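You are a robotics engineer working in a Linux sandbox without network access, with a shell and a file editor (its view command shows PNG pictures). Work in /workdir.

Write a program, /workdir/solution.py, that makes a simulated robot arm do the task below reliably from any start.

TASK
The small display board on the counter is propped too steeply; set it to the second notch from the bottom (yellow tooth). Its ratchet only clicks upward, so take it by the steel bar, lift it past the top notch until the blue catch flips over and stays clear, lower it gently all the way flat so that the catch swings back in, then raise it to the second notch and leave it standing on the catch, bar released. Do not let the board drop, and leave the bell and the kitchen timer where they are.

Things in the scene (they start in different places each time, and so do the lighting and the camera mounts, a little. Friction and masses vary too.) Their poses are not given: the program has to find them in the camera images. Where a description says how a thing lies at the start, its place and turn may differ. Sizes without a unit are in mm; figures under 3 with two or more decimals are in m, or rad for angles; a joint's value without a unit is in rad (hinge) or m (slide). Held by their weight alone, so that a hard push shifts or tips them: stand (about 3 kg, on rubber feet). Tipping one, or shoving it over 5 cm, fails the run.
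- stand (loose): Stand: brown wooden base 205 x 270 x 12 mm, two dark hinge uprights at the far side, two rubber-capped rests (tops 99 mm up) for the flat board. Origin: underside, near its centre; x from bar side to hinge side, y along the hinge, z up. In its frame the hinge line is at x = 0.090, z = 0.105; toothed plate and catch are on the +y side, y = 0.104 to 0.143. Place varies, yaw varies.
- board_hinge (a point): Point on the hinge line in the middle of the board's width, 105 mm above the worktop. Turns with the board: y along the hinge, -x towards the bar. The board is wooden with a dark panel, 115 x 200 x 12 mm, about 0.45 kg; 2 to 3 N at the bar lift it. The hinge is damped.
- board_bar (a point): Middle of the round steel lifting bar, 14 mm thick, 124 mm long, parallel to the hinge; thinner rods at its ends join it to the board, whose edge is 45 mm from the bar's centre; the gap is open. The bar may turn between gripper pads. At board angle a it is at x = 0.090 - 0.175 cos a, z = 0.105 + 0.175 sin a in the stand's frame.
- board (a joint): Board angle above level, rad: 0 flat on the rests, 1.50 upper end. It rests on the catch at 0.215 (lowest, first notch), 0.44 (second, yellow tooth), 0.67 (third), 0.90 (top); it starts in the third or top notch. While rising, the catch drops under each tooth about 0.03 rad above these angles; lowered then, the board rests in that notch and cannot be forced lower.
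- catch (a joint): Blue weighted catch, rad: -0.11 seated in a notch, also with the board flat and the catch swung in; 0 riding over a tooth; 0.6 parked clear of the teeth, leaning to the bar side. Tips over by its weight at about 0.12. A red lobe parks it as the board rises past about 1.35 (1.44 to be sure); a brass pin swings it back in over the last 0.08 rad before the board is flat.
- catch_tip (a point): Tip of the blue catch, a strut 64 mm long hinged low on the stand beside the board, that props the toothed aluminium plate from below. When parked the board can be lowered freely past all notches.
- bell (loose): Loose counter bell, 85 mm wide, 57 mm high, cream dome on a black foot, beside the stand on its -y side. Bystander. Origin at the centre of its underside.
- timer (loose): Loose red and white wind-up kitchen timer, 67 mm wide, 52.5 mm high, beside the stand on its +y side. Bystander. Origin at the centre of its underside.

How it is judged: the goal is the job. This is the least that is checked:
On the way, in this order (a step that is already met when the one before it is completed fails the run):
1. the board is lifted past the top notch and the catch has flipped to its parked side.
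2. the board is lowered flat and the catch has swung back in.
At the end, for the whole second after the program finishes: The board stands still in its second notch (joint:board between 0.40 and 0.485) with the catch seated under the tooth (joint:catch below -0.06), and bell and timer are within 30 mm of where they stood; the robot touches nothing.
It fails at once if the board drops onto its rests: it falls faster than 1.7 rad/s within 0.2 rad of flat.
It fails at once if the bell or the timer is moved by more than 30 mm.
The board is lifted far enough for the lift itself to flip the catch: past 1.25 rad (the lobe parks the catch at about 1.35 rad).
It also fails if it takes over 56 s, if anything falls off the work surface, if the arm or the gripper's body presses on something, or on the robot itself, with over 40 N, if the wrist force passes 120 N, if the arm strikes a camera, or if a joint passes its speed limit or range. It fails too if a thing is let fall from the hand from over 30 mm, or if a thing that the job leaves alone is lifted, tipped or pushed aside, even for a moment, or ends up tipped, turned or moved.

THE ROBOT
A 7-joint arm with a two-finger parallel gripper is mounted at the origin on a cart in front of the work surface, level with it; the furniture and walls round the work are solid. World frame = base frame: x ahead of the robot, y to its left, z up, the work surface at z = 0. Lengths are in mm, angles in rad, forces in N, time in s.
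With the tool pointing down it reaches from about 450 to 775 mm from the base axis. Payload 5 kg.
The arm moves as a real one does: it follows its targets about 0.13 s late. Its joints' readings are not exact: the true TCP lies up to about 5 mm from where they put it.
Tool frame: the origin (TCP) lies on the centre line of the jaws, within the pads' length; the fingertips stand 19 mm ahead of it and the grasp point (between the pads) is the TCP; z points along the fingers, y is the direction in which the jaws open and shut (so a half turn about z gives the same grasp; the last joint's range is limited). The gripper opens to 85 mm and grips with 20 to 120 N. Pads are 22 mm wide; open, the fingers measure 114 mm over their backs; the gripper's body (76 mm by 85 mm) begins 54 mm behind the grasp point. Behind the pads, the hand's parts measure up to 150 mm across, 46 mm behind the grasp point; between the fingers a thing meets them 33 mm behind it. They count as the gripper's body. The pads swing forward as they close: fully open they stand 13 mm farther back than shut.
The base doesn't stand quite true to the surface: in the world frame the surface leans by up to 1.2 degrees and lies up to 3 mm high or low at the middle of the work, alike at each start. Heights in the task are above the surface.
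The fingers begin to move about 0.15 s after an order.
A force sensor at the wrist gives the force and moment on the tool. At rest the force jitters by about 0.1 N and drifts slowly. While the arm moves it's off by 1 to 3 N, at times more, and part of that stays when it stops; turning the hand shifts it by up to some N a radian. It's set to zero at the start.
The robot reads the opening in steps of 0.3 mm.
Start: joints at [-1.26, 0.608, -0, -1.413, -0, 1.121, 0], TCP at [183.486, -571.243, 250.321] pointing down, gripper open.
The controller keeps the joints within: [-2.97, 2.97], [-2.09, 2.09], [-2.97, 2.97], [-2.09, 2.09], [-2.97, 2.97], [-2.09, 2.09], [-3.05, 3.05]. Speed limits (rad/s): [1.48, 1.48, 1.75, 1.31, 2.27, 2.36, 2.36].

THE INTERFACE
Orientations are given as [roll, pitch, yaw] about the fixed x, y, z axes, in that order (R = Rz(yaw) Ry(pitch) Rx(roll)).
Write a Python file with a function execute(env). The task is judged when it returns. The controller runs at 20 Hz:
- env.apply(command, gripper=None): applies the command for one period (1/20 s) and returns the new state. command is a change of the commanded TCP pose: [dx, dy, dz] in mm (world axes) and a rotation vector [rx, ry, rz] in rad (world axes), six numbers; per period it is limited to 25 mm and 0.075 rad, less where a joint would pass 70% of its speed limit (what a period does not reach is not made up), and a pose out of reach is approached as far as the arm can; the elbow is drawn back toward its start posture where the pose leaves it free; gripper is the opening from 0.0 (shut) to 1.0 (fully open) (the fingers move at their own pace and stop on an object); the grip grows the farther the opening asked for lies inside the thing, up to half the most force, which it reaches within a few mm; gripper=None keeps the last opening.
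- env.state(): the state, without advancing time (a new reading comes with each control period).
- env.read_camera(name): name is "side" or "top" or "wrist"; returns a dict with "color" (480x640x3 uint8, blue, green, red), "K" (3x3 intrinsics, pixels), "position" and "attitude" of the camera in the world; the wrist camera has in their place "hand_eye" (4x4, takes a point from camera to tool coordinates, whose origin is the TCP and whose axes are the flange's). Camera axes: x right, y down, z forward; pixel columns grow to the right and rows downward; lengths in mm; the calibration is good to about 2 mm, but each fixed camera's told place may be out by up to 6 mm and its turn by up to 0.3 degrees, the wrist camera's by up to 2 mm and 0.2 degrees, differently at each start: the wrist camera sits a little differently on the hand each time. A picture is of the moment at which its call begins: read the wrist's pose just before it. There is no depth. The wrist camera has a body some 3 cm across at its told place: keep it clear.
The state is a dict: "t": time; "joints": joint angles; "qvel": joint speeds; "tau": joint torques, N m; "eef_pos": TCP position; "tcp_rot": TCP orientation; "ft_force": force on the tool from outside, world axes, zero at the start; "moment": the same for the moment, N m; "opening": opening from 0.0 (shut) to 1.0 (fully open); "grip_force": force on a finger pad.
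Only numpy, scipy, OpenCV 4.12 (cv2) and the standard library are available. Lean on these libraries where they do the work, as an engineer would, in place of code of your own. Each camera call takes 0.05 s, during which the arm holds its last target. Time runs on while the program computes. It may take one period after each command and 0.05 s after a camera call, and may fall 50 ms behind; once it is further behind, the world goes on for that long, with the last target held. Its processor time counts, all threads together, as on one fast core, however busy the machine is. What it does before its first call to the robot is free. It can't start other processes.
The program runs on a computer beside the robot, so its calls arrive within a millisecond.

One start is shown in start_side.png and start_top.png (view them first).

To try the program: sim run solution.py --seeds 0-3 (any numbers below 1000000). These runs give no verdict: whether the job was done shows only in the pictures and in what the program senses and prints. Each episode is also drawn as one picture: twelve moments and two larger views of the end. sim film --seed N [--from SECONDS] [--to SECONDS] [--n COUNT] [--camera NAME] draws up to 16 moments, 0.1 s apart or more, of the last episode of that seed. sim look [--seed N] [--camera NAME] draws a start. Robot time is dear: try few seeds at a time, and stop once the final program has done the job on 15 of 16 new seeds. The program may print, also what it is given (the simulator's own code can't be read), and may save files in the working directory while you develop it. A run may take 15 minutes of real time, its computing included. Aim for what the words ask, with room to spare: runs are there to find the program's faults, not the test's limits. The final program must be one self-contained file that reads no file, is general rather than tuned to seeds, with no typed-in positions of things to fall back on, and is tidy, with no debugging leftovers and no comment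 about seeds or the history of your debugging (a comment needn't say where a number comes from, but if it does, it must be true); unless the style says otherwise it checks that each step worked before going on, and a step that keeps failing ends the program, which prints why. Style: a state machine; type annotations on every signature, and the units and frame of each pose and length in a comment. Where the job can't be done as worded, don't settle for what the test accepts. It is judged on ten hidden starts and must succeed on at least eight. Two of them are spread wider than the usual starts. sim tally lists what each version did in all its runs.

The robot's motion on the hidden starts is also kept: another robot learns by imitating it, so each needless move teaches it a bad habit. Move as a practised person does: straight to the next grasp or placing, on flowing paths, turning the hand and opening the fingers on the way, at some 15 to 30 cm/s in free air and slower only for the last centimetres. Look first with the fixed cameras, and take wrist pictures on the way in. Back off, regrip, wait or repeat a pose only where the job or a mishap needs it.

View /workdir/start_side.png

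View /workdir/start_top.png

```bash
cd /workdir; ls -la; sim --help; sim run --help; sim look --help; sim film --help; nproc; python3 -c "import cv2,scipy,numpy;print(cv2.__version__,scipy.__version__,numpy.__version__)"
```

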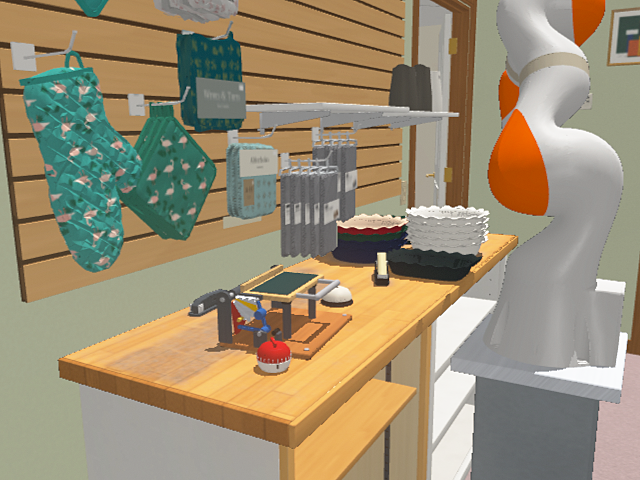

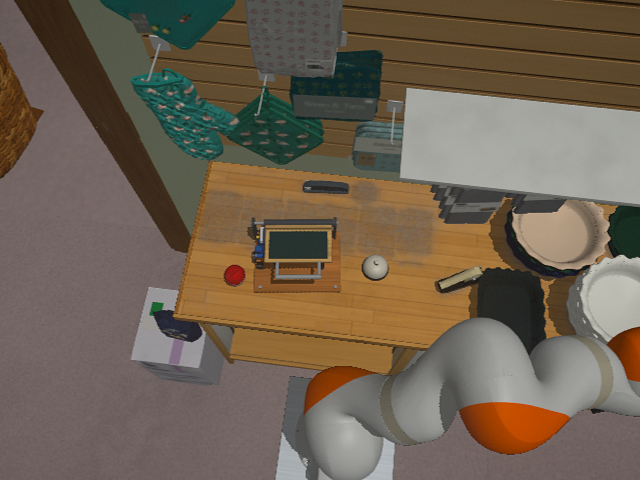

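```text
total 864
drwxr-xr-x  3 agent agent   4096 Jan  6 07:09 .
drwxr-xr-x 23 root  root    4096 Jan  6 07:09 ..
drwxr-xr-x  2 agent agent   4096 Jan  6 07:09 pics
-rw-r--r--  1 agent agent 445584 Jan  1  1970 start_side.png
-rw-r--r--  1 agent agent 423629 Jan  1  1970 start_top.png
usage: sim [-h] {run,look,film,tally} ...

positional arguments:
  {run,look,film,tally}

options:
  -h, --help            show this help message and exit
usage: sim run [-h] [--seeds SEEDS] [--film] program

positional arguments:
  program

options:
  -h, --help     show this help message and exit
  --seeds SEEDS
  --film
usage: sim look [-h] [--seed SEED] [--camera CAMERA]

options:
  -h, --help       show this help message and exit
  --seed SEED
  --camera CAMERA
usage: sim film [-h] [--seed SEED] [--from START] [--to STOP] [--n N]
                [--camera CAMERA]

options:
  -h, --help       show this help message and exit
  --seed SEED
  --from START
  --to STOP
  --n N
  --camera CAMERA
4
4.12.0 1.16.1 2.3.5
```

```bash
cd /workdir; mkdir -p d; cat > cap.py <<'E'
import numpy as np, cv2, pickle, glob
def execute(env):
    s=env.state()
    out={'s':s}
    for n in ['side','top','wrist']:
        out[n]=env.read_camera(n)
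    k=len(glob.glob('d/cap*.pkl'))
    pickle.dump(out,open(f'd/cap{k}.pkl','wb'))
    print(k,s)
    for n in ['side','top','wrist']:
        print(n,{a:np.round(b,3).tolist() for a,b in out[n].items() if a!='color'})
E
sim run cap.py --seeds 0-1; ls d pics; sim look --seed 2 --camera top; sim tally
```

```text
seed 0: ran (1.45 s)
  peaks (forces smoothed over 0.04 s; joint_speed as a share of its limit): {'wrist_N': 0.03, 'joint_speed': 0.0}
  printed:
    0 {'t': 0.0, 'joints': array([-1.26000526e+00,  6.07797125e-01,  1.00569428e-05, -1.41319764e+00,
           -1.32243322e-07,  1.12058707e+00,  9.81636746e-06]), 'qvel': array([-3.90306222e-03, -1.13660233e-03, -2.94312367e-03,  6.59325541e-05,
            1.87595407e-03,  5.69856239e-03,  7.25944014e-04]), 'tau': array([ 4.46500864e-01, -5.81778588e+01, -3.22875483e-01,  2.38638766e+01,
           -6.24434193e-01,  6.28059889e-03,  6.08937766e-03]), 'eef_pos': array([ 183.49020672, -571.24656969,  250.32367102]), 'tcp_rot': array([-3.14158703e+00, -1.08230606e-05, -1.26000676e+00]), 'ft_force': array([0., 0., 0.]), 'moment': array([-0.00263328, -0.0017033 , -0.00396087]), 'grip_force': 0.0, 'opening': 1.001592505854801}
    side {'K': [[585.654, 0.0, 305.9], [0.0, 585.654, 248.29], [0.0, 0.0, 1.0]], 'position': [-166.805, 1226.053, 427.227], 'attitude': [-1.771, 0.009, -2.611]}
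    top {'K': [[557.147, 0.0, 319.013], [0.0, 557.147, 241.416], [0.0, 0.0, 1.0]], 'position': [-70.154, 69.158, 1651.538], 'attitude': [-2.764, -0.001, -1.476]}
    wrist {'K': [[344.453, 0.0, 317.296], [0.0, 344.453, 237.609], [0.0, 0.0, 1.0]], 'hand_eye': [[-0.001, -0.951, -0.311, 79.639], [1.0, -0.001, -0.0, -24.164], [-0.0, -0.311, 0.951, -124.055], [0.0, 0.0, 0.0, 1.0]]}
seed 1: ran (1.45 s)
  peaks (forces smoothed over 0.04 s; joint_speed as a share of its limit): {'wrist_N': 0.03, 'joint_speed': 0.0}
  printed:
    1 {'t': 0.0, 'joints': array([-1.25999883e+00,  6.07803020e-01,  1.08677042e-06, -1.41320404e+00,
            1.68475346e-06,  1.12060408e+00, -2.89720094e-06]), 'qvel': array([-0.00333838,  0.00029748,  0.00442422,  0.00340655,  0.00236068,
            0.00276743,  0.00183225]), 'tau': array([ 4.47393413e-01, -5.81712174e+01, -3.19682714e-01,  2.38717824e+01,
           -6.18518108e-01,  8.83136628e-03,  5.98539102e-03]), 'eef_pos': array([ 183.48702994, -571.23884435,  250.31782845]), 'tcp_rot': array([-3.14159052e+00,  1.84874497e-05, -1.25999577e+00]), 'ft_force': array([0., 0., 0.]), 'moment': array([ 0.00390862, -0.00894275,  0.0026458 ]), 'grip_force': 0.0, 'opening': 1.001592505854801}
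    side {'K': [[585.654, 0.0, 305.9], [0.0, 585.654, 248.29], [0.0, 0.0, 1.0]], 'position': [-149.032, 1231.039, 450.285], 'attitude': [-1.793, 0.001, -2.629]}
    top {'K': [[557.147, 0.0, 319.013], [0.0, 557.147, 241.416], [0.0, 0.0, 1.0]], 'position': [-70.415, 58.468, 1647.054], 'attitude': [-2.783, 0.011, -1.511]}
    wrist {'K': [[344.453, 0.0, 317.296], [0.0, 344.453, 237.609], [0.0, 0.0, 1.0]], 'hand_eye': [[-0.001, -0.951, -0.311, 79.639], [1.0, -0.001, -0.0, -24.163], [-0.0, -0.311, 0.951, -124.056], [0.0, 0.0, 0.0, 1.0]]}
2 run
d:
cap0.pkl
cap1.pkl

pics:
picture: /workdir/pics/look_1.png
version 1, cap.py: 2 runs, on seeds 0-1; peak wrist force 0 N, highest fall 0 mm, largest shift of a thing to be left alone 0 mm
The program as it stands hasn't run.
```

```bash
cd /workdir; for s in 3 4 5 6 7 8; do sim look --seed $s --camera top; sim look --seed $s --camera side; done; python3 -c "
import pickle,cv2,numpy as np
r=[]
for k in (0,1):
  d=pickle.load(open(f'd/cap{k}.pkl','rb'))
  r.append(np.hstack([cv2.resize(d['side']['color'][230:400,160:400],None,fx=4,fy=4,interpolation=cv2.INTER_CUBIC),cv2.resize(d['top']['color'][170:340,190:430],None,fx=4,fy=4,interpolation=cv2.INTER_CUBIC)]))
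cv2.imwrite('d/z.png',np.vstack(r)); cv2.imwrite('d/w.png',d['wrist']['color'])
print(cv2.imread('pics/look_1.png').shape)
"; ls pics
```

View /workdir/d/z.png

View /workdir/d/w.png

```text
picture: /workdir/pics/look_2.png
picture: /workdir/pics/look_3.png
picture: /workdir/pics/look_4.png
picture: /workdir/pics/look_5.png
picture: /workdir/pics/look_6.png
picture: /workdir/pics/look_7.png
picture: /workdir/pics/look_8.png
picture: /workdir/pics/look_9.png
picture: /workdir/pics/look_10.png
picture: /workdir/pics/look_11.png
picture: /workdir/pics/look_12.png
picture: /workdir/pics/look_13.png
(480, 640, 3)
look_1.png
look_10.png
look_11.png
look_12.png
look_13.png
look_2.png
look_3.png
look_4.png
look_5.png
look_6.png
look_7.png
look_8.png
look_9.png
```

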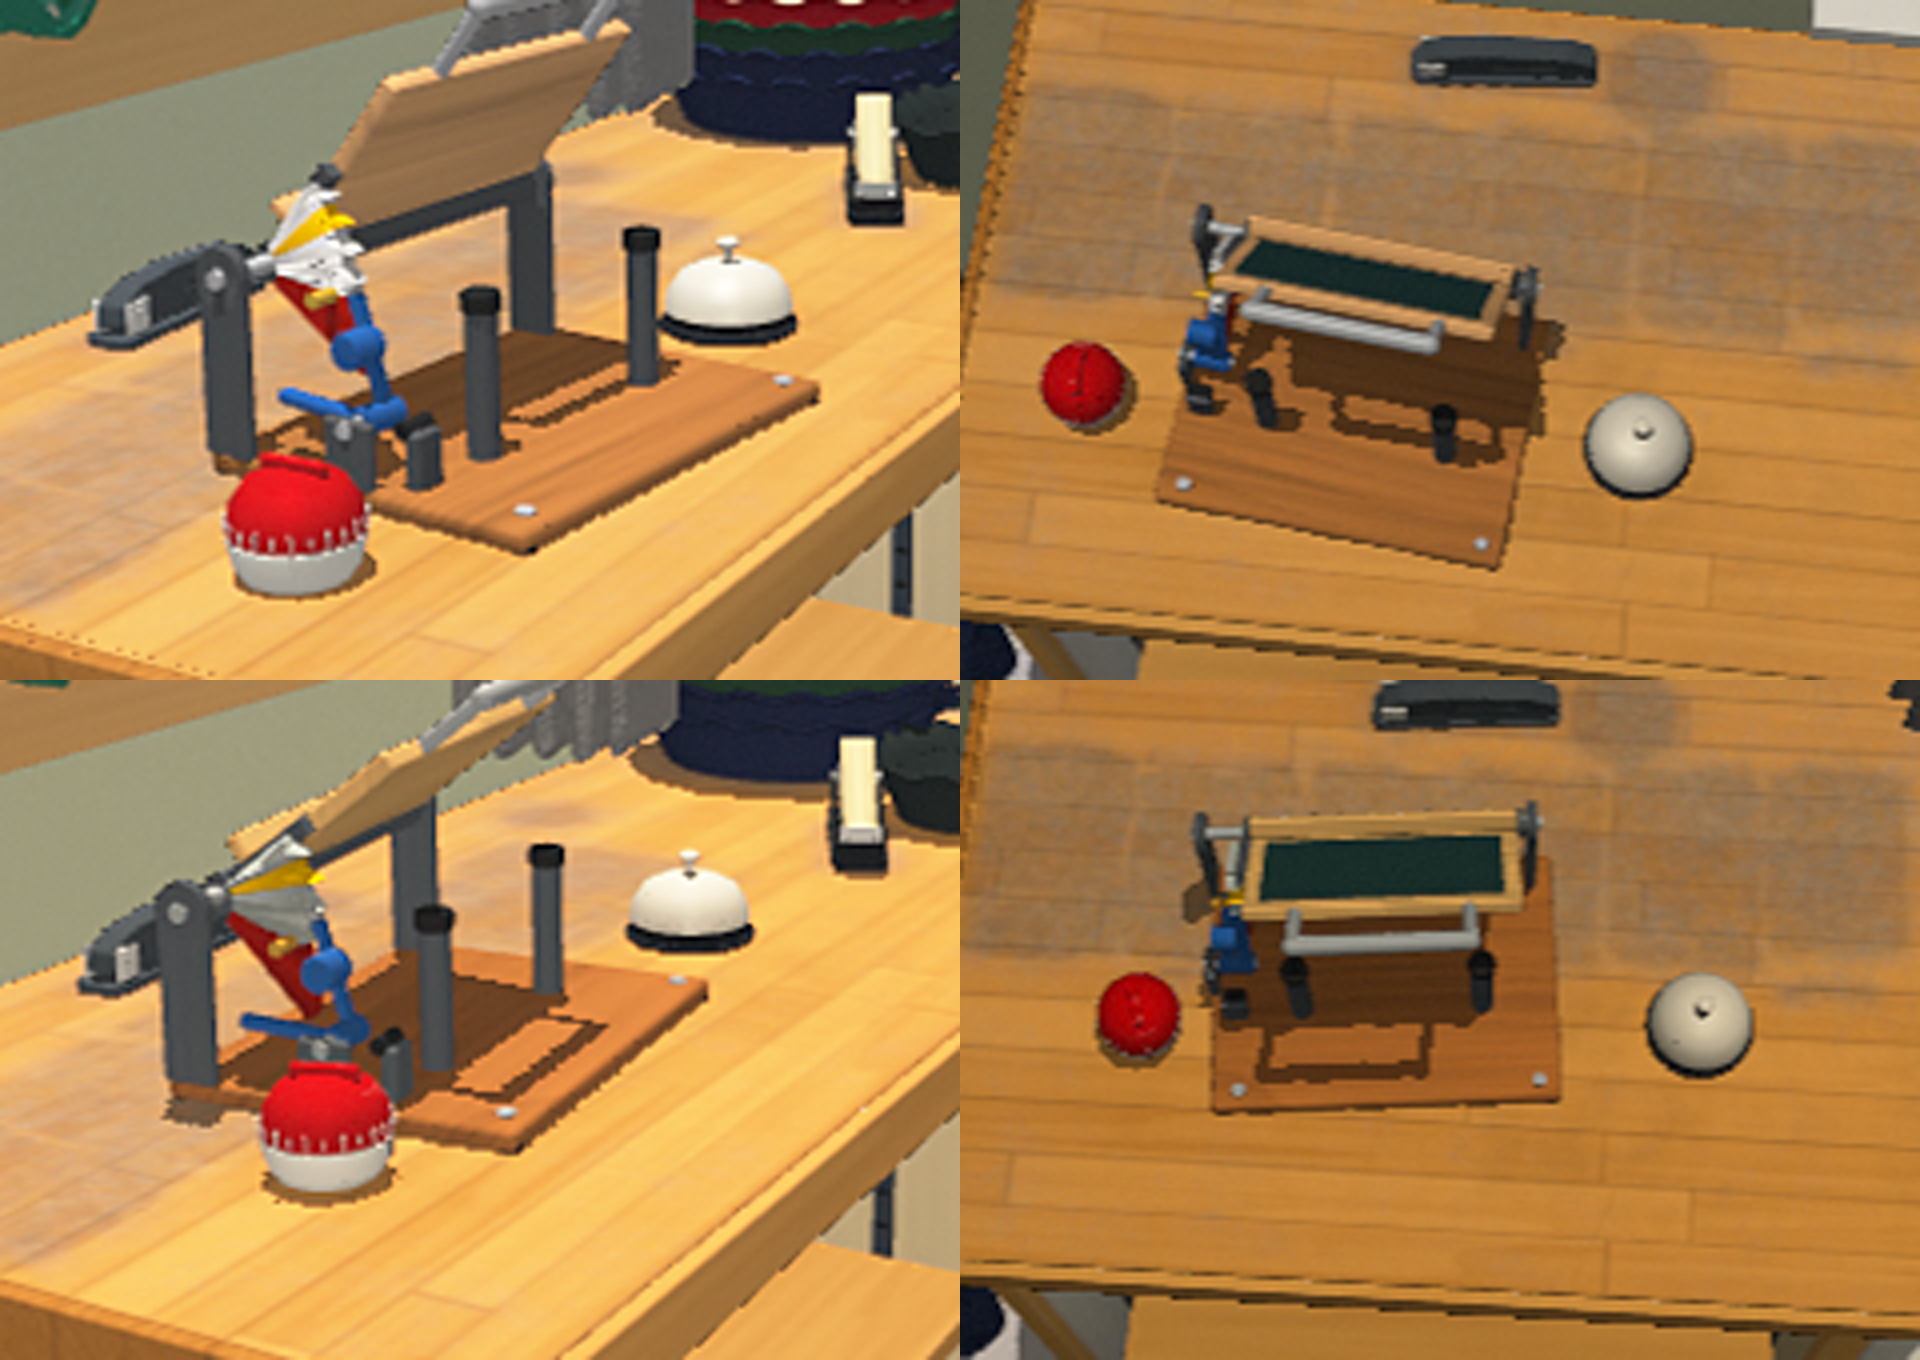

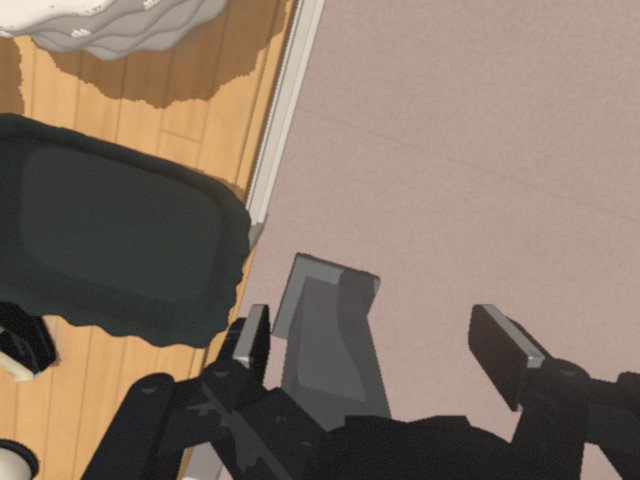

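```bash
cd /workdir; python3 -c "
import cv2,numpy as np
t=[cv2.imread(f'pics/look_{i}.png') for i in (2,4,6,8,10,12)]
s=[cv2.imread(f'pics/look_{i}.png') for i in (3,5,7,9,11,13)]
f=lambda im,y,x:cv2.resize(im[y:y+220,x:x+320],None,fx=2,fy=2,interpolation=cv2.INTER_CUBIC)
a=[f(i,140,150) for i in t];b=[f(i,190,130) for i in s]
cv2.imwrite('d/z.png',np.vstack([np.hstack(a[:3]),np.hstack(b[:3]),np.hstack(a[3:]),np.hstack(b[3:])]))
"
```

View /workdir/d/z.png

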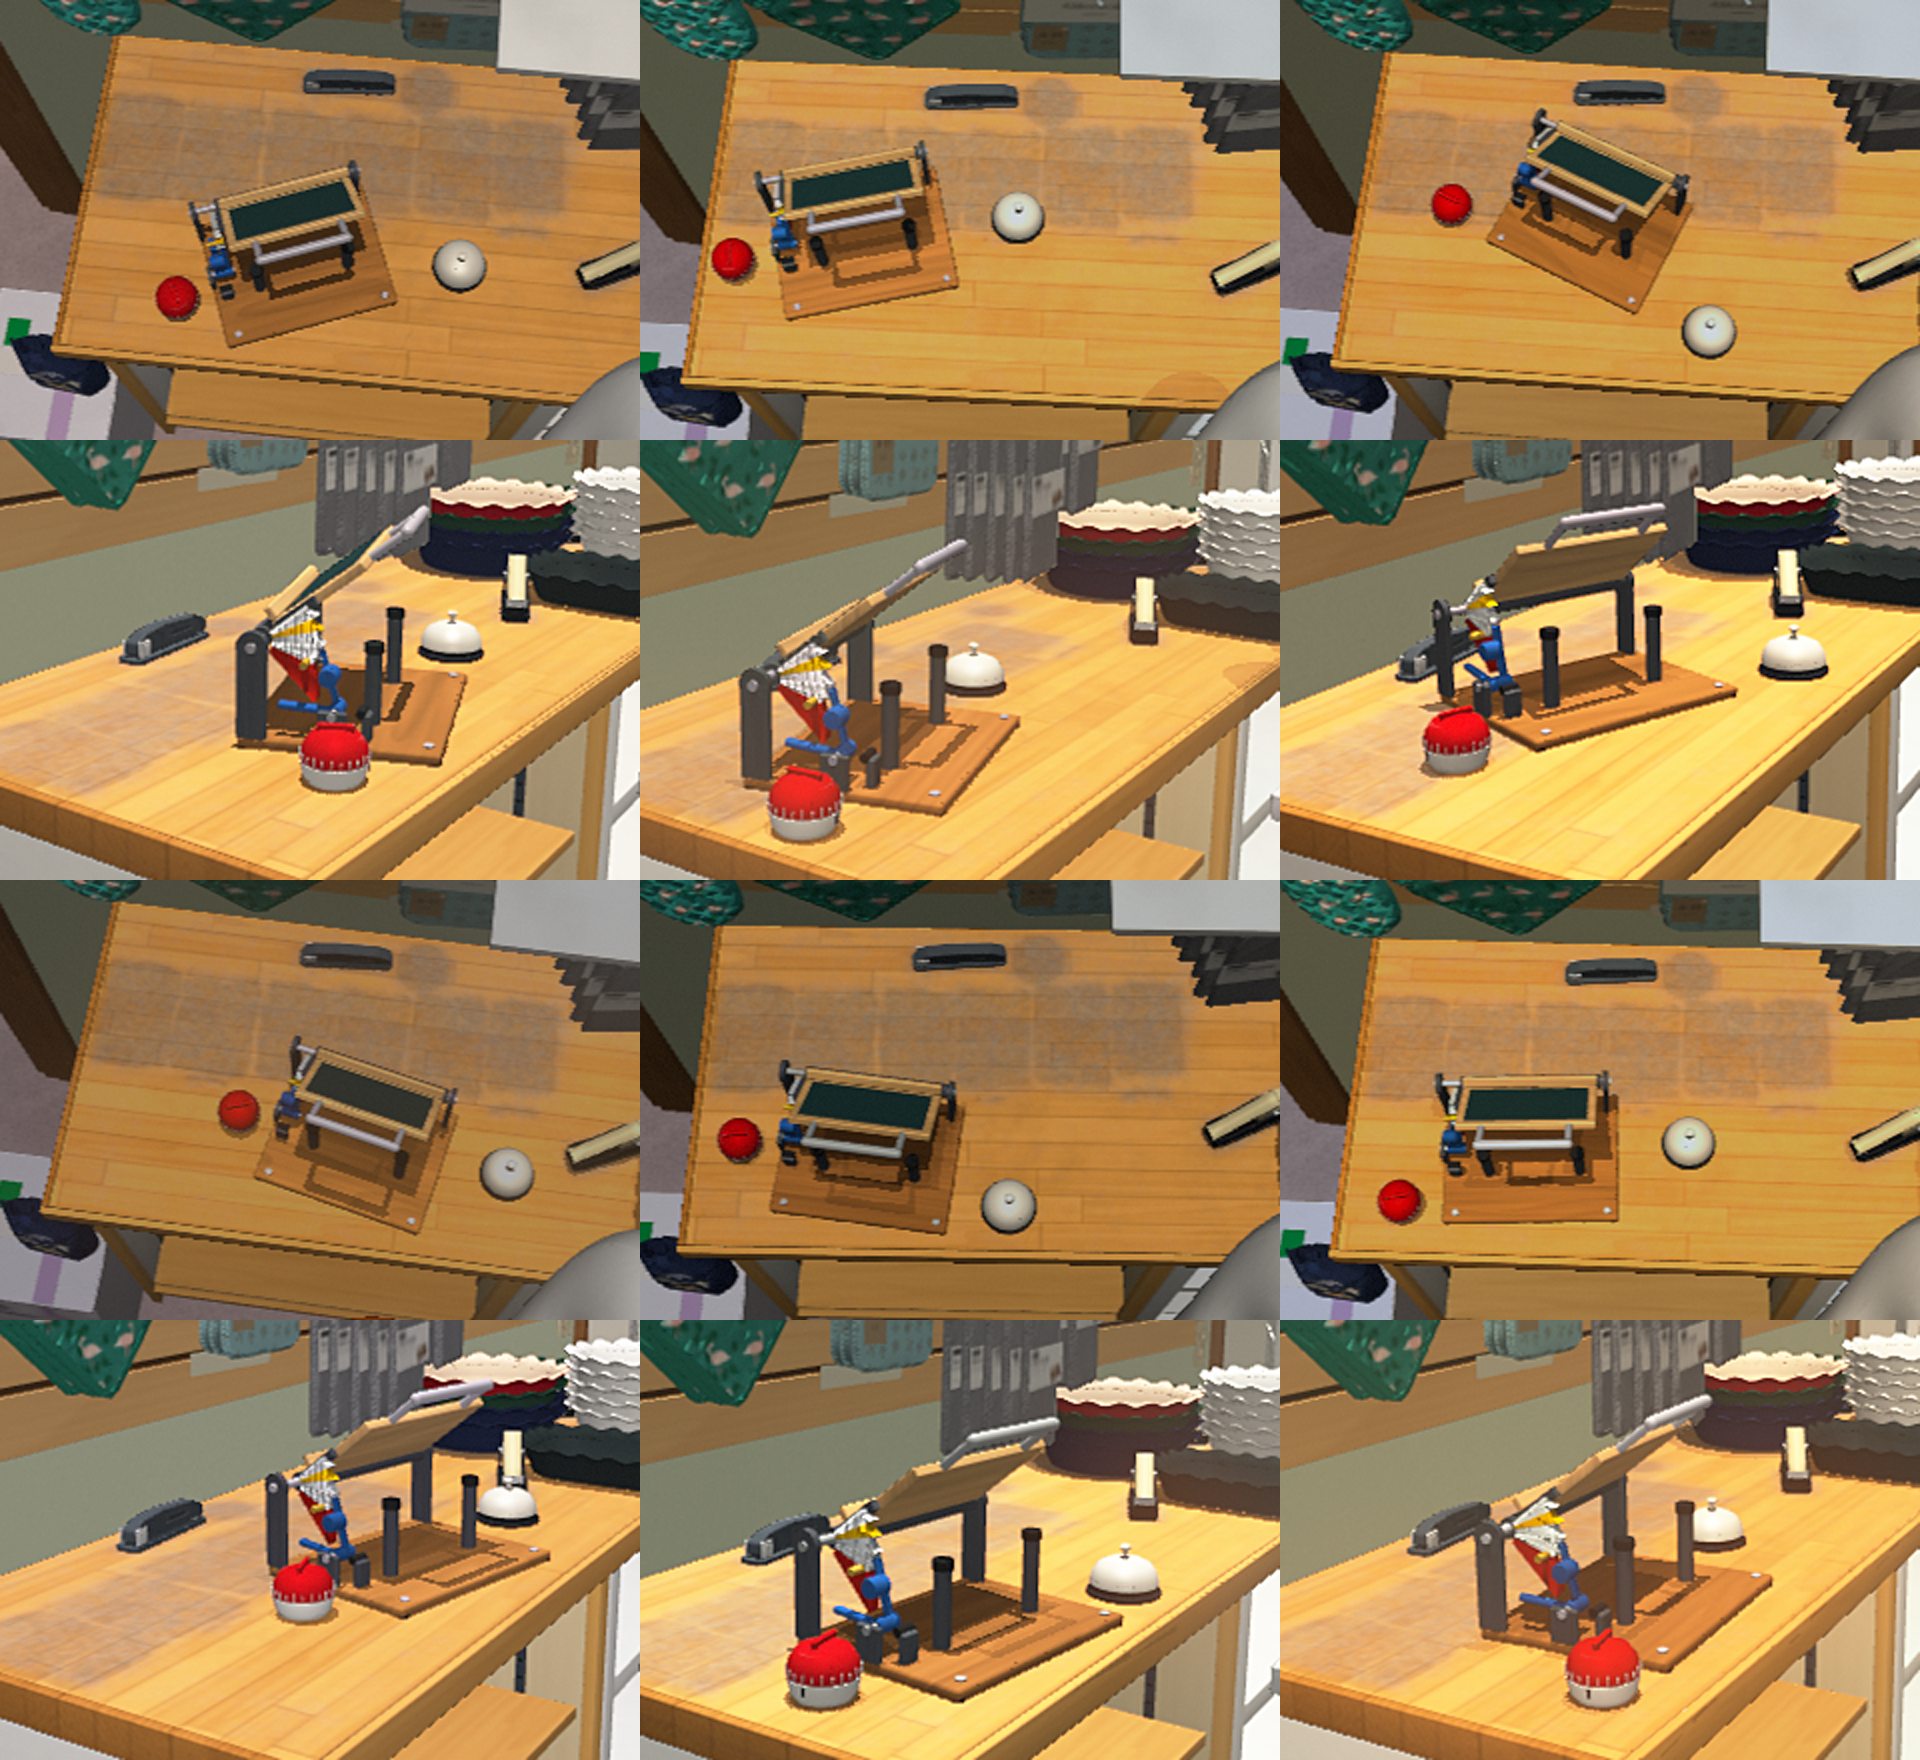

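```bash
cd /workdir; cat > u.py <<'E'
import pickle,cv2,numpy as np
from scipy.spatial.transform import Rotation as Ro
def cam(c): return np.array(c['K']),Ro.from_euler('xyz',c['attitude']).as_matrix(),np.array(c['position'])
def ray(c,uv):
    K,R,p=c; d=R@np.linalg.solve(K,[*uv,1.]); return p,d/np.linalg.norm(d)
def tri(*a):
    A=np.zeros((3,3));b=np.zeros(3)
    for c,uv in a:
        p,d=ray(c,uv);M=np.eye(3)-np.outer(d,d);A+=M;b+=M@p
    X=np.linalg.solve(A,b)
    return X.round(1),[round(float(np.linalg.norm(np.cross(X-ray(c,uv)[0],ray(c,uv)[1]))),1) for c,uv in a]
def onz(c,uv,z):
    p,d=ray(c,uv);return (p+d*(z-p[2])/d[2]).round(1)
E
python3 -c "
from u import *
d=pickle.load(open('d/cap0.pkl','rb'));S=cam(d['side']);T=cam(d['top'])
s=lambda x,y:(S,(160+(x+.5)/4-.5,230+(y+.5)/4-.5));t=lambda x,y:(T,(190+(x-960+.5)/4-.5,170+(y+.5)/4-.5))
print('screw',tri(s(524,510),t(1183,484)),tri(s(783,380),t(1481,544)))
print('rest',tri(s(480,292),t(1257,378)),tri(s(641,232),t(1443,414)))
print('bell',tri(s(727,242),t(1643,428)))
for uv in [(1250,257),(1238,279),(1486,316),(1497,288)]: print(onz(*t(*uv),150))
cv2.imwrite('d/z.png',np.hstack([cv2.resize(d[n]['color'],None,fx=1.5,fy=1.5) for n in ('side','top')]))
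"
```

View /workdir/d/z.png

```text
screw (array([395. , 337.9,   4.6]), [2.7, 2.7]) (array([370. , 106. ,   3.9]), [2.4, 2.4])
rest (array([456.4, 280.6,  88.8]), [3.8, 3.8]) (array([441.7, 140.6,  88.1]), [3.7, 3.7])
bell (array([462.1,  -8.3,  42.6]), [1.5, 1.5])
[531.3 291.3 150. ]
[513.3 297.7 150. ]
[501.8 115.8 150. ]
[524.2 109.9 150. ]
```

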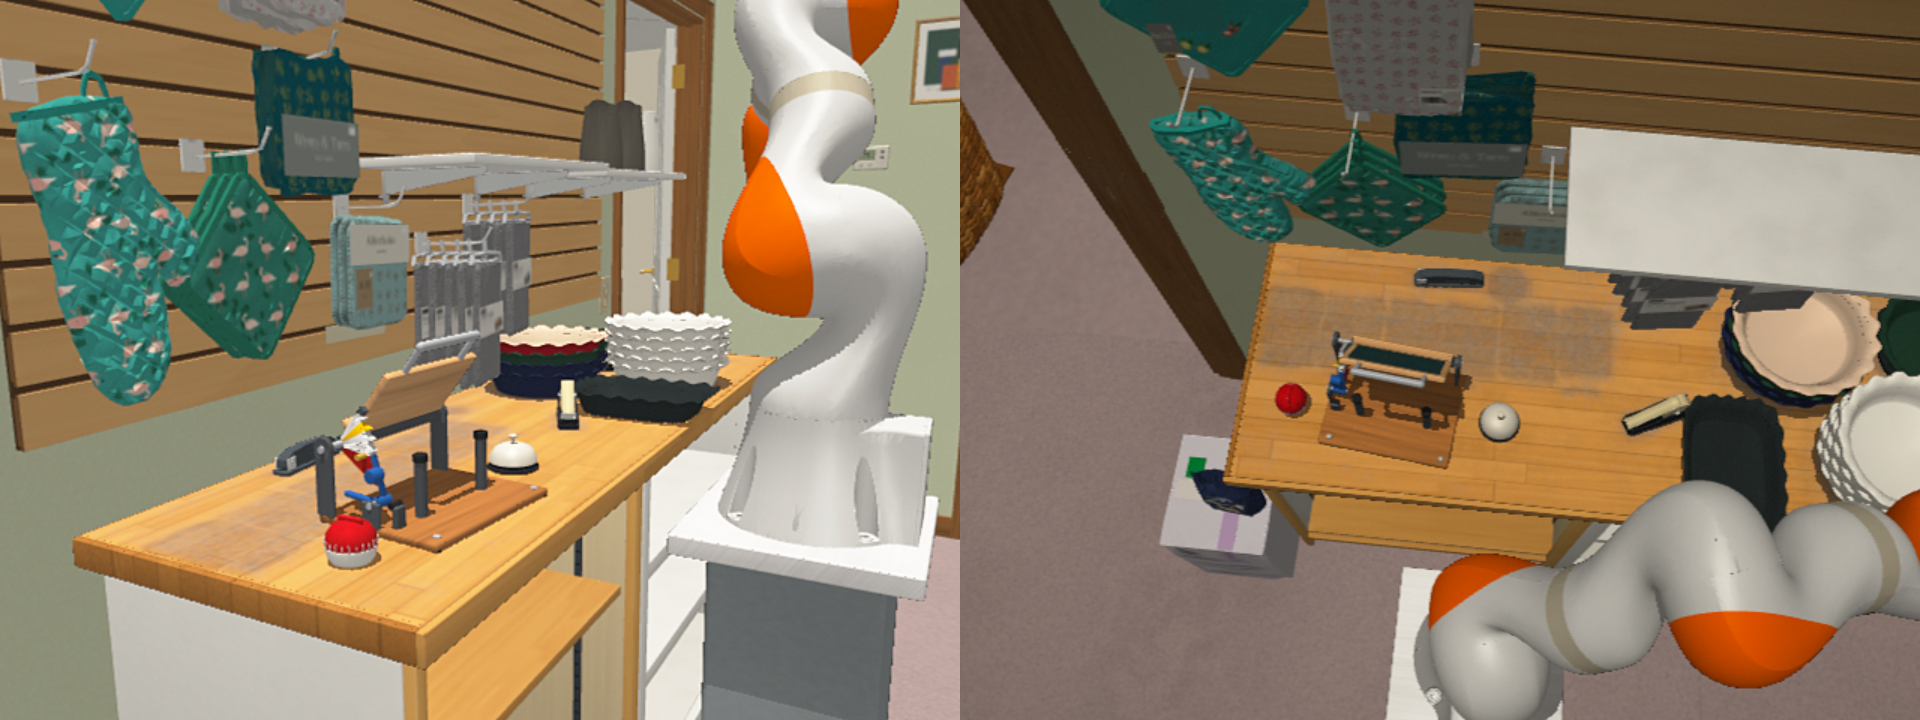

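```bash
cd /workdir; python3 -c "
from u import *
d=pickle.load(open('d/cap0.pkl','rb'));S=cam(d['side']);T=cam(d['top'])
s=lambda x,y:(S,(x/1.5,y/1.5));t=lambda x,y:(T,((x-960)/1.5,y/1.5))
print('shelf',tri(s(478,158),t(1565,266)),tri(s(362,160),t(1572,128)))
print('hook',tri(s(400,190),t(1551,211)),tri(s(270,128),t(1347,173)))
print('knife',tri(s(445,385),t(1632,327)),tri(s(460,245),t(1635,300)))
print('white',tri(s(606,320),t(1900,375)))
"
cat > sur.py <<'E'
import numpy as np, pickle
from scipy.spatial.transform import Rotation as Ro
def execute(env):
    s=env.state(); p=s['eef_pos'].copy(); yaw=s['tcp_rot'][2]; out=[]; log=[]
    def go(q,y,T,via=None):
        nonlocal p,yaw
        p0=p.copy();y0=yaw;n=int(T*20);q=np.array(q,float)
        v=(p0+q)/2 if via is None else np.array(via)
        for i in range(1,n+1):
            u=i/n;u=u*u*(3-2*u)
            pn=(1-u)**2*p0+2*u*(1-u)*v+u*u*q;yn=y0+(y-y0)*u
            s=env.apply([*(pn-p),0,0,yn-yaw],0.5);p=pn;yaw=yn;log.append((p,yaw,s))
        for i in range(8): s=env.apply([0]*6);log.append((p,yaw,s))
        print(np.round(s['eef_pos']-p,2),s['tcp_rot'],s['ft_force'].round(1),s['joints'].round(2))
        out.append((s,env.read_camera('wrist')))
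    go([450,100,350],1.2,4.5,[480,-250,350])
    go([490,207,320],1.466,1.5)
    go([400,215,280],1.466,1.5)
    go([560,200,340],1.466,1.5)
    go([490,130,320],1.466,1.5)
    pickle.dump((out,log),open('d/sur.pkl','wb'))
E
sim run sur.py --seeds 0; python3 -c "
from u import *
o,l=pickle.load(open('d/sur.pkl','rb'))
im=[c['color'] for s,c in o]+[o[0][1]['color']*0]
cv2.imwrite('d/z.png',np.vstack([np.hstack(im[:3]),np.hstack(im[3:])]))
for p,y,s in l[:100:4]: print(s['t'],(s['eef_pos']-p).round(1),s['ft_force'].round(1),round(s['opening'],3))
"
```

View /workdir/d/z.png

```text
shelf (array([564.3, -73.1, 488.3]), [5.9, 5.9]) (array([813. , -77.8, 496.1]), [13.8, 13.8])
hook (array([699.9, -49.9, 436.3]), [1.3, 1.3]) (array([685.4, 285.5, 519.8]), [2.3, 2.3])
knife (array([ 710.5, -259.9,   43.7]), [27.4, 27.4]) (array([ 635.2, -203. ,  325.7]), [31.6, 31.6])
white (array([ 594. , -774.7,  125.8]), [2.2, 2.2])
seed 0: ran (14.05 s)
  peaks (forces smoothed over 0.04 s; joint_speed as a share of its limit): {'wrist_N': 0.79, 'joint_speed': 0.4}
  printed:
    [-0.    0.   -0.01] [-3.14158921e+00  1.01551129e-05  1.19999273e+00] [-1.5 -1.9 -0.2] [-0.09  0.22  0.37 -1.72 -0.08  1.21 -0.91]
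    [-0.01 -0.   -0.01] [-3.14158503e+00  2.01954883e-05  1.46600210e+00] [-1.1 -1.9 -0.1] [ 0.22  0.4   0.25 -1.56 -0.1   1.2  -0.99]
    [0.01 0.   0.  ] [3.14158565e+00 9.61814422e-06 1.46599912e+00] [-0.9 -2.1 -0.1] [ 0.37  0.27  0.15 -1.84 -0.05  1.03 -0.93]
    [-0.01  0.01 -0.02] [-3.14158402e+00  1.10732074e-05  1.46600596e+00] [-1.4 -1.8 -0.1] [ 0.31  0.52  0.05 -1.32 -0.03  1.31 -1.11]
    [-0.    0.01 -0.01] [-3.14158837e+00  1.23960067e-05  1.46601482e+00] [-0.8 -1.8 -0.1] [ 0.25  0.34  0.01 -1.64 -0.    1.17 -1.2 ]
seed 0 drawn, picture: /workdir/pics/film_3_0.png
1 run
0.05 [-0.2 -0.2 -0.1] [-0.  -0.1  0. ] 1.002
0.25 [-3.4 -3.7 -1.2] [-0.5 -0.4 -0.4] 0.856
0.45 [-6.9 -7.7 -2.3] [-0.4 -0.4 -0. ] 0.518
0.65 [ -9.8 -11.3  -3.3] [-0.8  0.6  0.1] 0.501
0.85 [-12.1 -14.6  -4.1] [-0.2 -1.1  0. ] 0.501
1.05 [-13.6 -17.5  -4.7] [-0.6 -0.1 -0.2] 0.501
1.25 [-14.5 -20.   -5. ] [-1.  -0.3  0.1] 0.501
1.45 [-14.8 -22.1  -5.2] [-0.9 -1.2 -0.4] 0.501
1.65 [-14.5 -23.8  -5.1] [-0.5  0.7  0.3] 0.501
1.85 [-13.6 -25.2  -4.9] [-0.2 -0.5 -0.6] 0.501
2.05 [-12.4 -26.1  -4.6] [ 0.1 -0.4  0.1] 0.501
2.25 [-10.9 -26.6  -4.1] [-1.  -0.6  0.8] 0.501
2.45 [ -9.2 -26.7  -3.6] [-1.6  0.2 -0.4] 0.501
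2.65 [ -7.4 -26.4  -3. ] [-1.1 -0.8 -0.2] 0.501
2.85 [ -5.5 -25.6  -2.5] [-1.1 -1.9  0.5] 0.501
3.05 [ -3.8 -24.4  -1.9] [-1.2 -2.   0.5] 0.501
3.25 [ -2.3 -22.8  -1.4] [-1.3 -1.5  0.4] 0.501
3.45 [ -1.1 -20.6  -0.9] [-1.8 -1.2  0.9] 0.501
3.65 [ -0.2 -18.1  -0.6] [-2.  -1.2 -0.6] 0.501
3.85 [  0.4 -15.   -0.3] [-1.  -1.8  0.2] 0.501
4.05 [  0.6 -11.5  -0.1] [-1.3 -1.4 -0.2] 0.501
4.25 [ 0.6 -7.5 -0. ] [-0.9 -2.   0.3] 0.501
4.45 [ 0.3 -3.1 -0. ] [-1.  -1.4 -0.6] 0.501
4.65 [ 0.  -0.2 -0. ] [-1.4 -1.8 -0.2] 0.501
4.85 [-0. -0. -0.] [-1.5 -2.1 -0.2] 0.501
```

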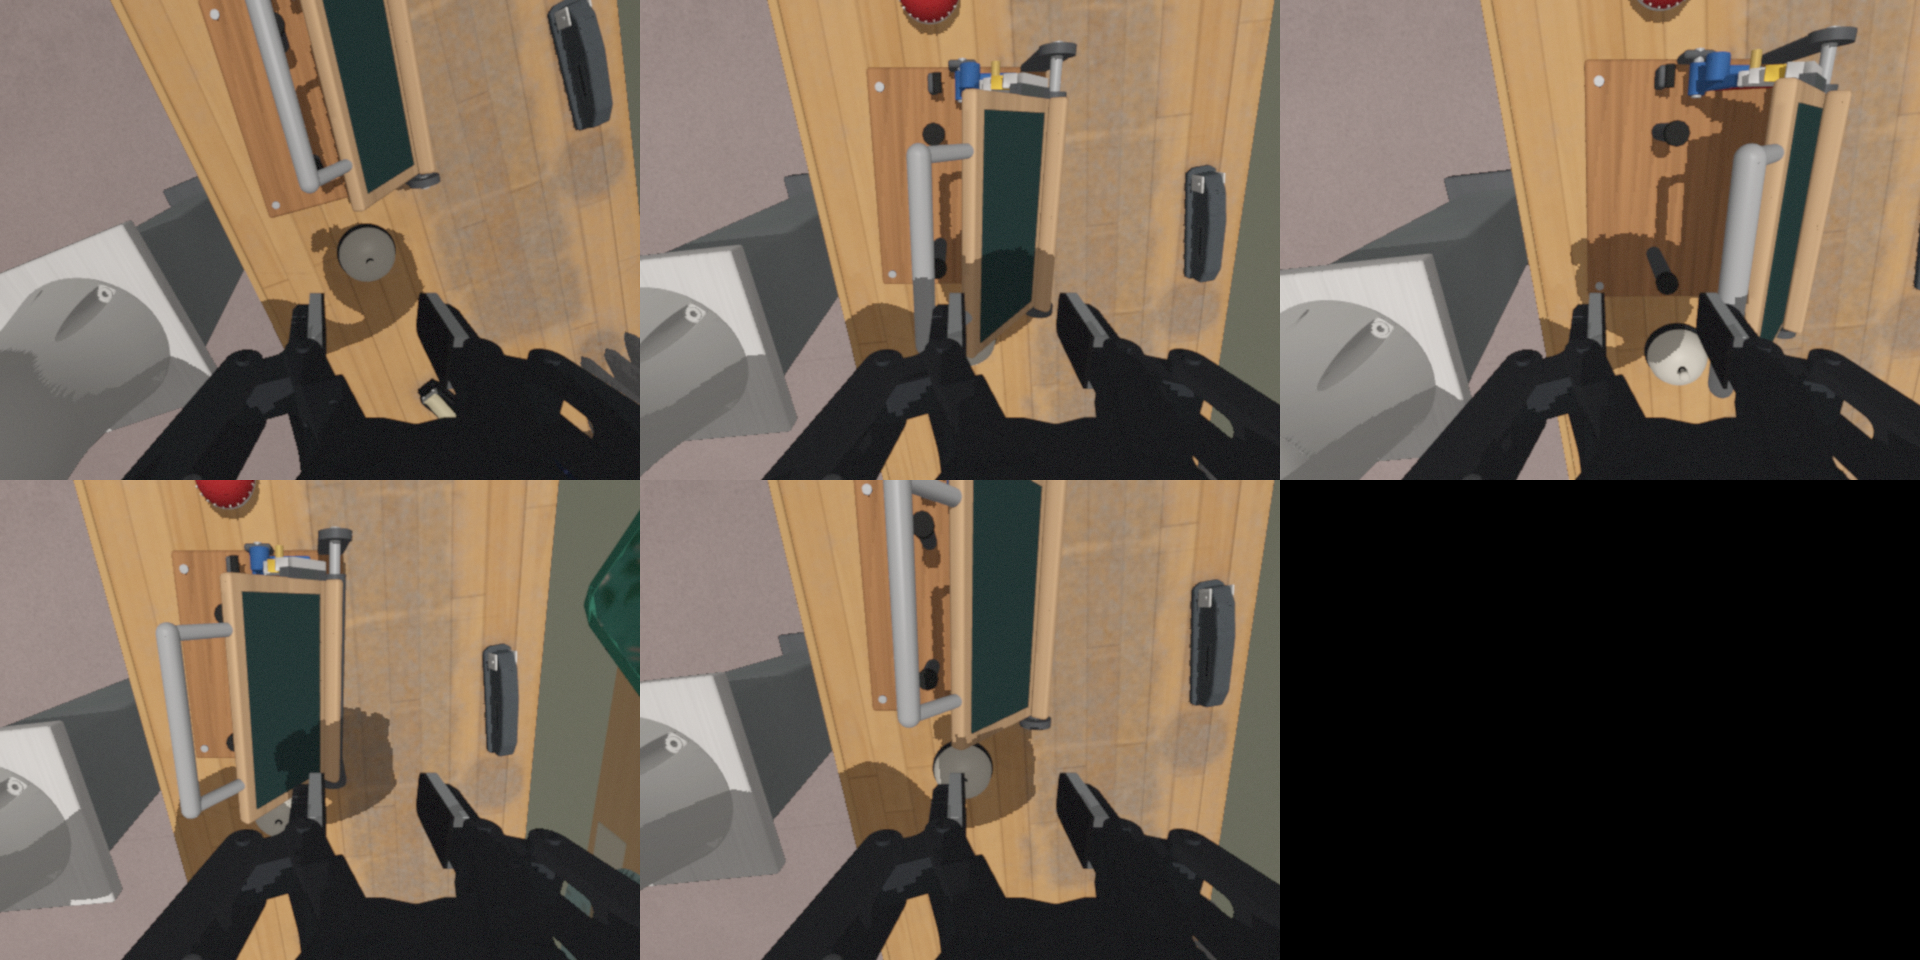

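```bash
cd /workdir; cat >> u.py <<'E'
def wcam(s,c):
    R=Ro.from_euler('xyz',s['tcp_rot']).as_matrix();H=np.array(c['hand_eye'])
    return np.array(c['K']),R@H[:3,:3],s['eef_pos']+R@H[:3,3]
E
python3 -c "
from u import *
o,l=pickle.load(open('d/sur.pkl','rb'))
ims=[cv2.resize(o[i][1]['color'][20:380,x:x+300],None,fx=3,fy=3,interpolation=cv2.INTER_CUBIC) for i,x in ((1,200),(3,130))]
cv2.imwrite('d/z.png',np.hstack(ims))
for i in (1,3):
  im=o[i][1]['color']; 
  for y in (180,270): print(i,y,im[y,210:430:5].tolist())
"
```

View /workdir/d/z.png

```text
1 180 [[106, 154, 194], [108, 158, 198], [109, 160, 199], [106, 157, 198], [107, 157, 198], [78, 119, 164], [80, 119, 169], [82, 124, 173], [79, 119, 166], [79, 119, 166], [75, 114, 160], [84, 121, 171], [154, 156, 157], [171, 173, 174], [175, 176, 178], [164, 165, 166], [126, 128, 132], [86, 131, 179], [52, 79, 114], [46, 67, 96], [44, 66, 96], [71, 107, 148], [81, 123, 169], [113, 147, 180], [128, 166, 200], [121, 158, 191], [108, 141, 173], [50, 51, 34], [55, 55, 34], [56, 57, 38], [55, 57, 39], [51, 52, 34], [54, 57, 39], [52, 51, 34], [51, 53, 37], [51, 53, 30], [53, 55, 32], [52, 53, 33], [86, 109, 131], [107, 140, 172], [122, 159, 192], [126, 163, 197], [112, 147, 180], [106, 140, 172]]
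1 270 [[103, 154, 195], [107, 157, 197], [105, 153, 194], [107, 155, 195], [102, 151, 192], [109, 160, 200], [104, 155, 196], [77, 115, 161], [104, 128, 159], [84, 116, 157], [70, 111, 155], [76, 116, 163], [84, 123, 171], [158, 159, 160], [170, 173, 174], [168, 170, 170], [152, 153, 154], [43, 41, 45], [18, 19, 17], [27, 31, 30], [45, 67, 97], [41, 60, 90], [43, 64, 93], [66, 88, 111], [74, 98, 124], [66, 89, 115], [61, 78, 99], [32, 32, 19], [31, 29, 15], [38, 34, 24], [37, 35, 25], [29, 29, 20], [38, 37, 29], [35, 34, 24], [35, 35, 21], [42, 43, 33], [39, 38, 29], [64, 86, 110], [68, 93, 116], [73, 98, 122], [74, 100, 124], [100, 130, 158], [109, 138, 166], [114, 140, 165]]
3 180 [[74, 112, 158], [87, 129, 181], [86, 128, 178], [81, 121, 167], [120, 155, 191], [137, 176, 211], [107, 140, 172], [99, 127, 157], [55, 54, 35], [52, 53, 39], [55, 56, 37], [56, 55, 38], [53, 57, 37], [55, 59, 37], [56, 56, 38], [53, 52, 34], [54, 56, 41], [53, 53, 36], [56, 55, 39], [54, 58, 38], [53, 55, 33], [52, 53, 37], [84, 108, 127], [104, 137, 168], [123, 160, 195], [134, 171, 206], [100, 128, 157], [103, 129, 157], [104, 139, 169], [109, 137, 165], [105, 137, 169], [105, 140, 173], [113, 142, 171], [107, 137, 169], [108, 142, 174], [105, 140, 172], [108, 140, 170], [109, 138, 169], [110, 140, 167], [113, 141, 168], [115, 141, 167], [104, 137, 170], [113, 139, 165], [112, 141, 170]]
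3 270 [[80, 117, 164], [75, 113, 158], [80, 121, 169], [83, 122, 171], [60, 83, 113], [108, 140, 171], [129, 168, 203], [110, 144, 176], [106, 137, 169], [56, 57, 40], [54, 52, 33], [51, 53, 35], [54, 58, 34], [50, 51, 34], [35, 35, 25], [36, 37, 29], [37, 38, 30], [31, 29, 17], [36, 37, 25], [37, 38, 30], [34, 34, 24], [37, 37, 25], [53, 66, 81], [67, 91, 115], [75, 100, 125], [75, 101, 126], [56, 60, 69], [60, 78, 98], [57, 77, 97], [61, 77, 95], [59, 77, 95], [57, 73, 89], [62, 77, 90], [61, 78, 93], [64, 77, 90], [65, 80, 95], [66, 81, 94], [116, 138, 159], [115, 138, 164], [110, 138, 165], [99, 132, 164], [108, 135, 163], [111, 138, 163], [107, 140, 170]]
```

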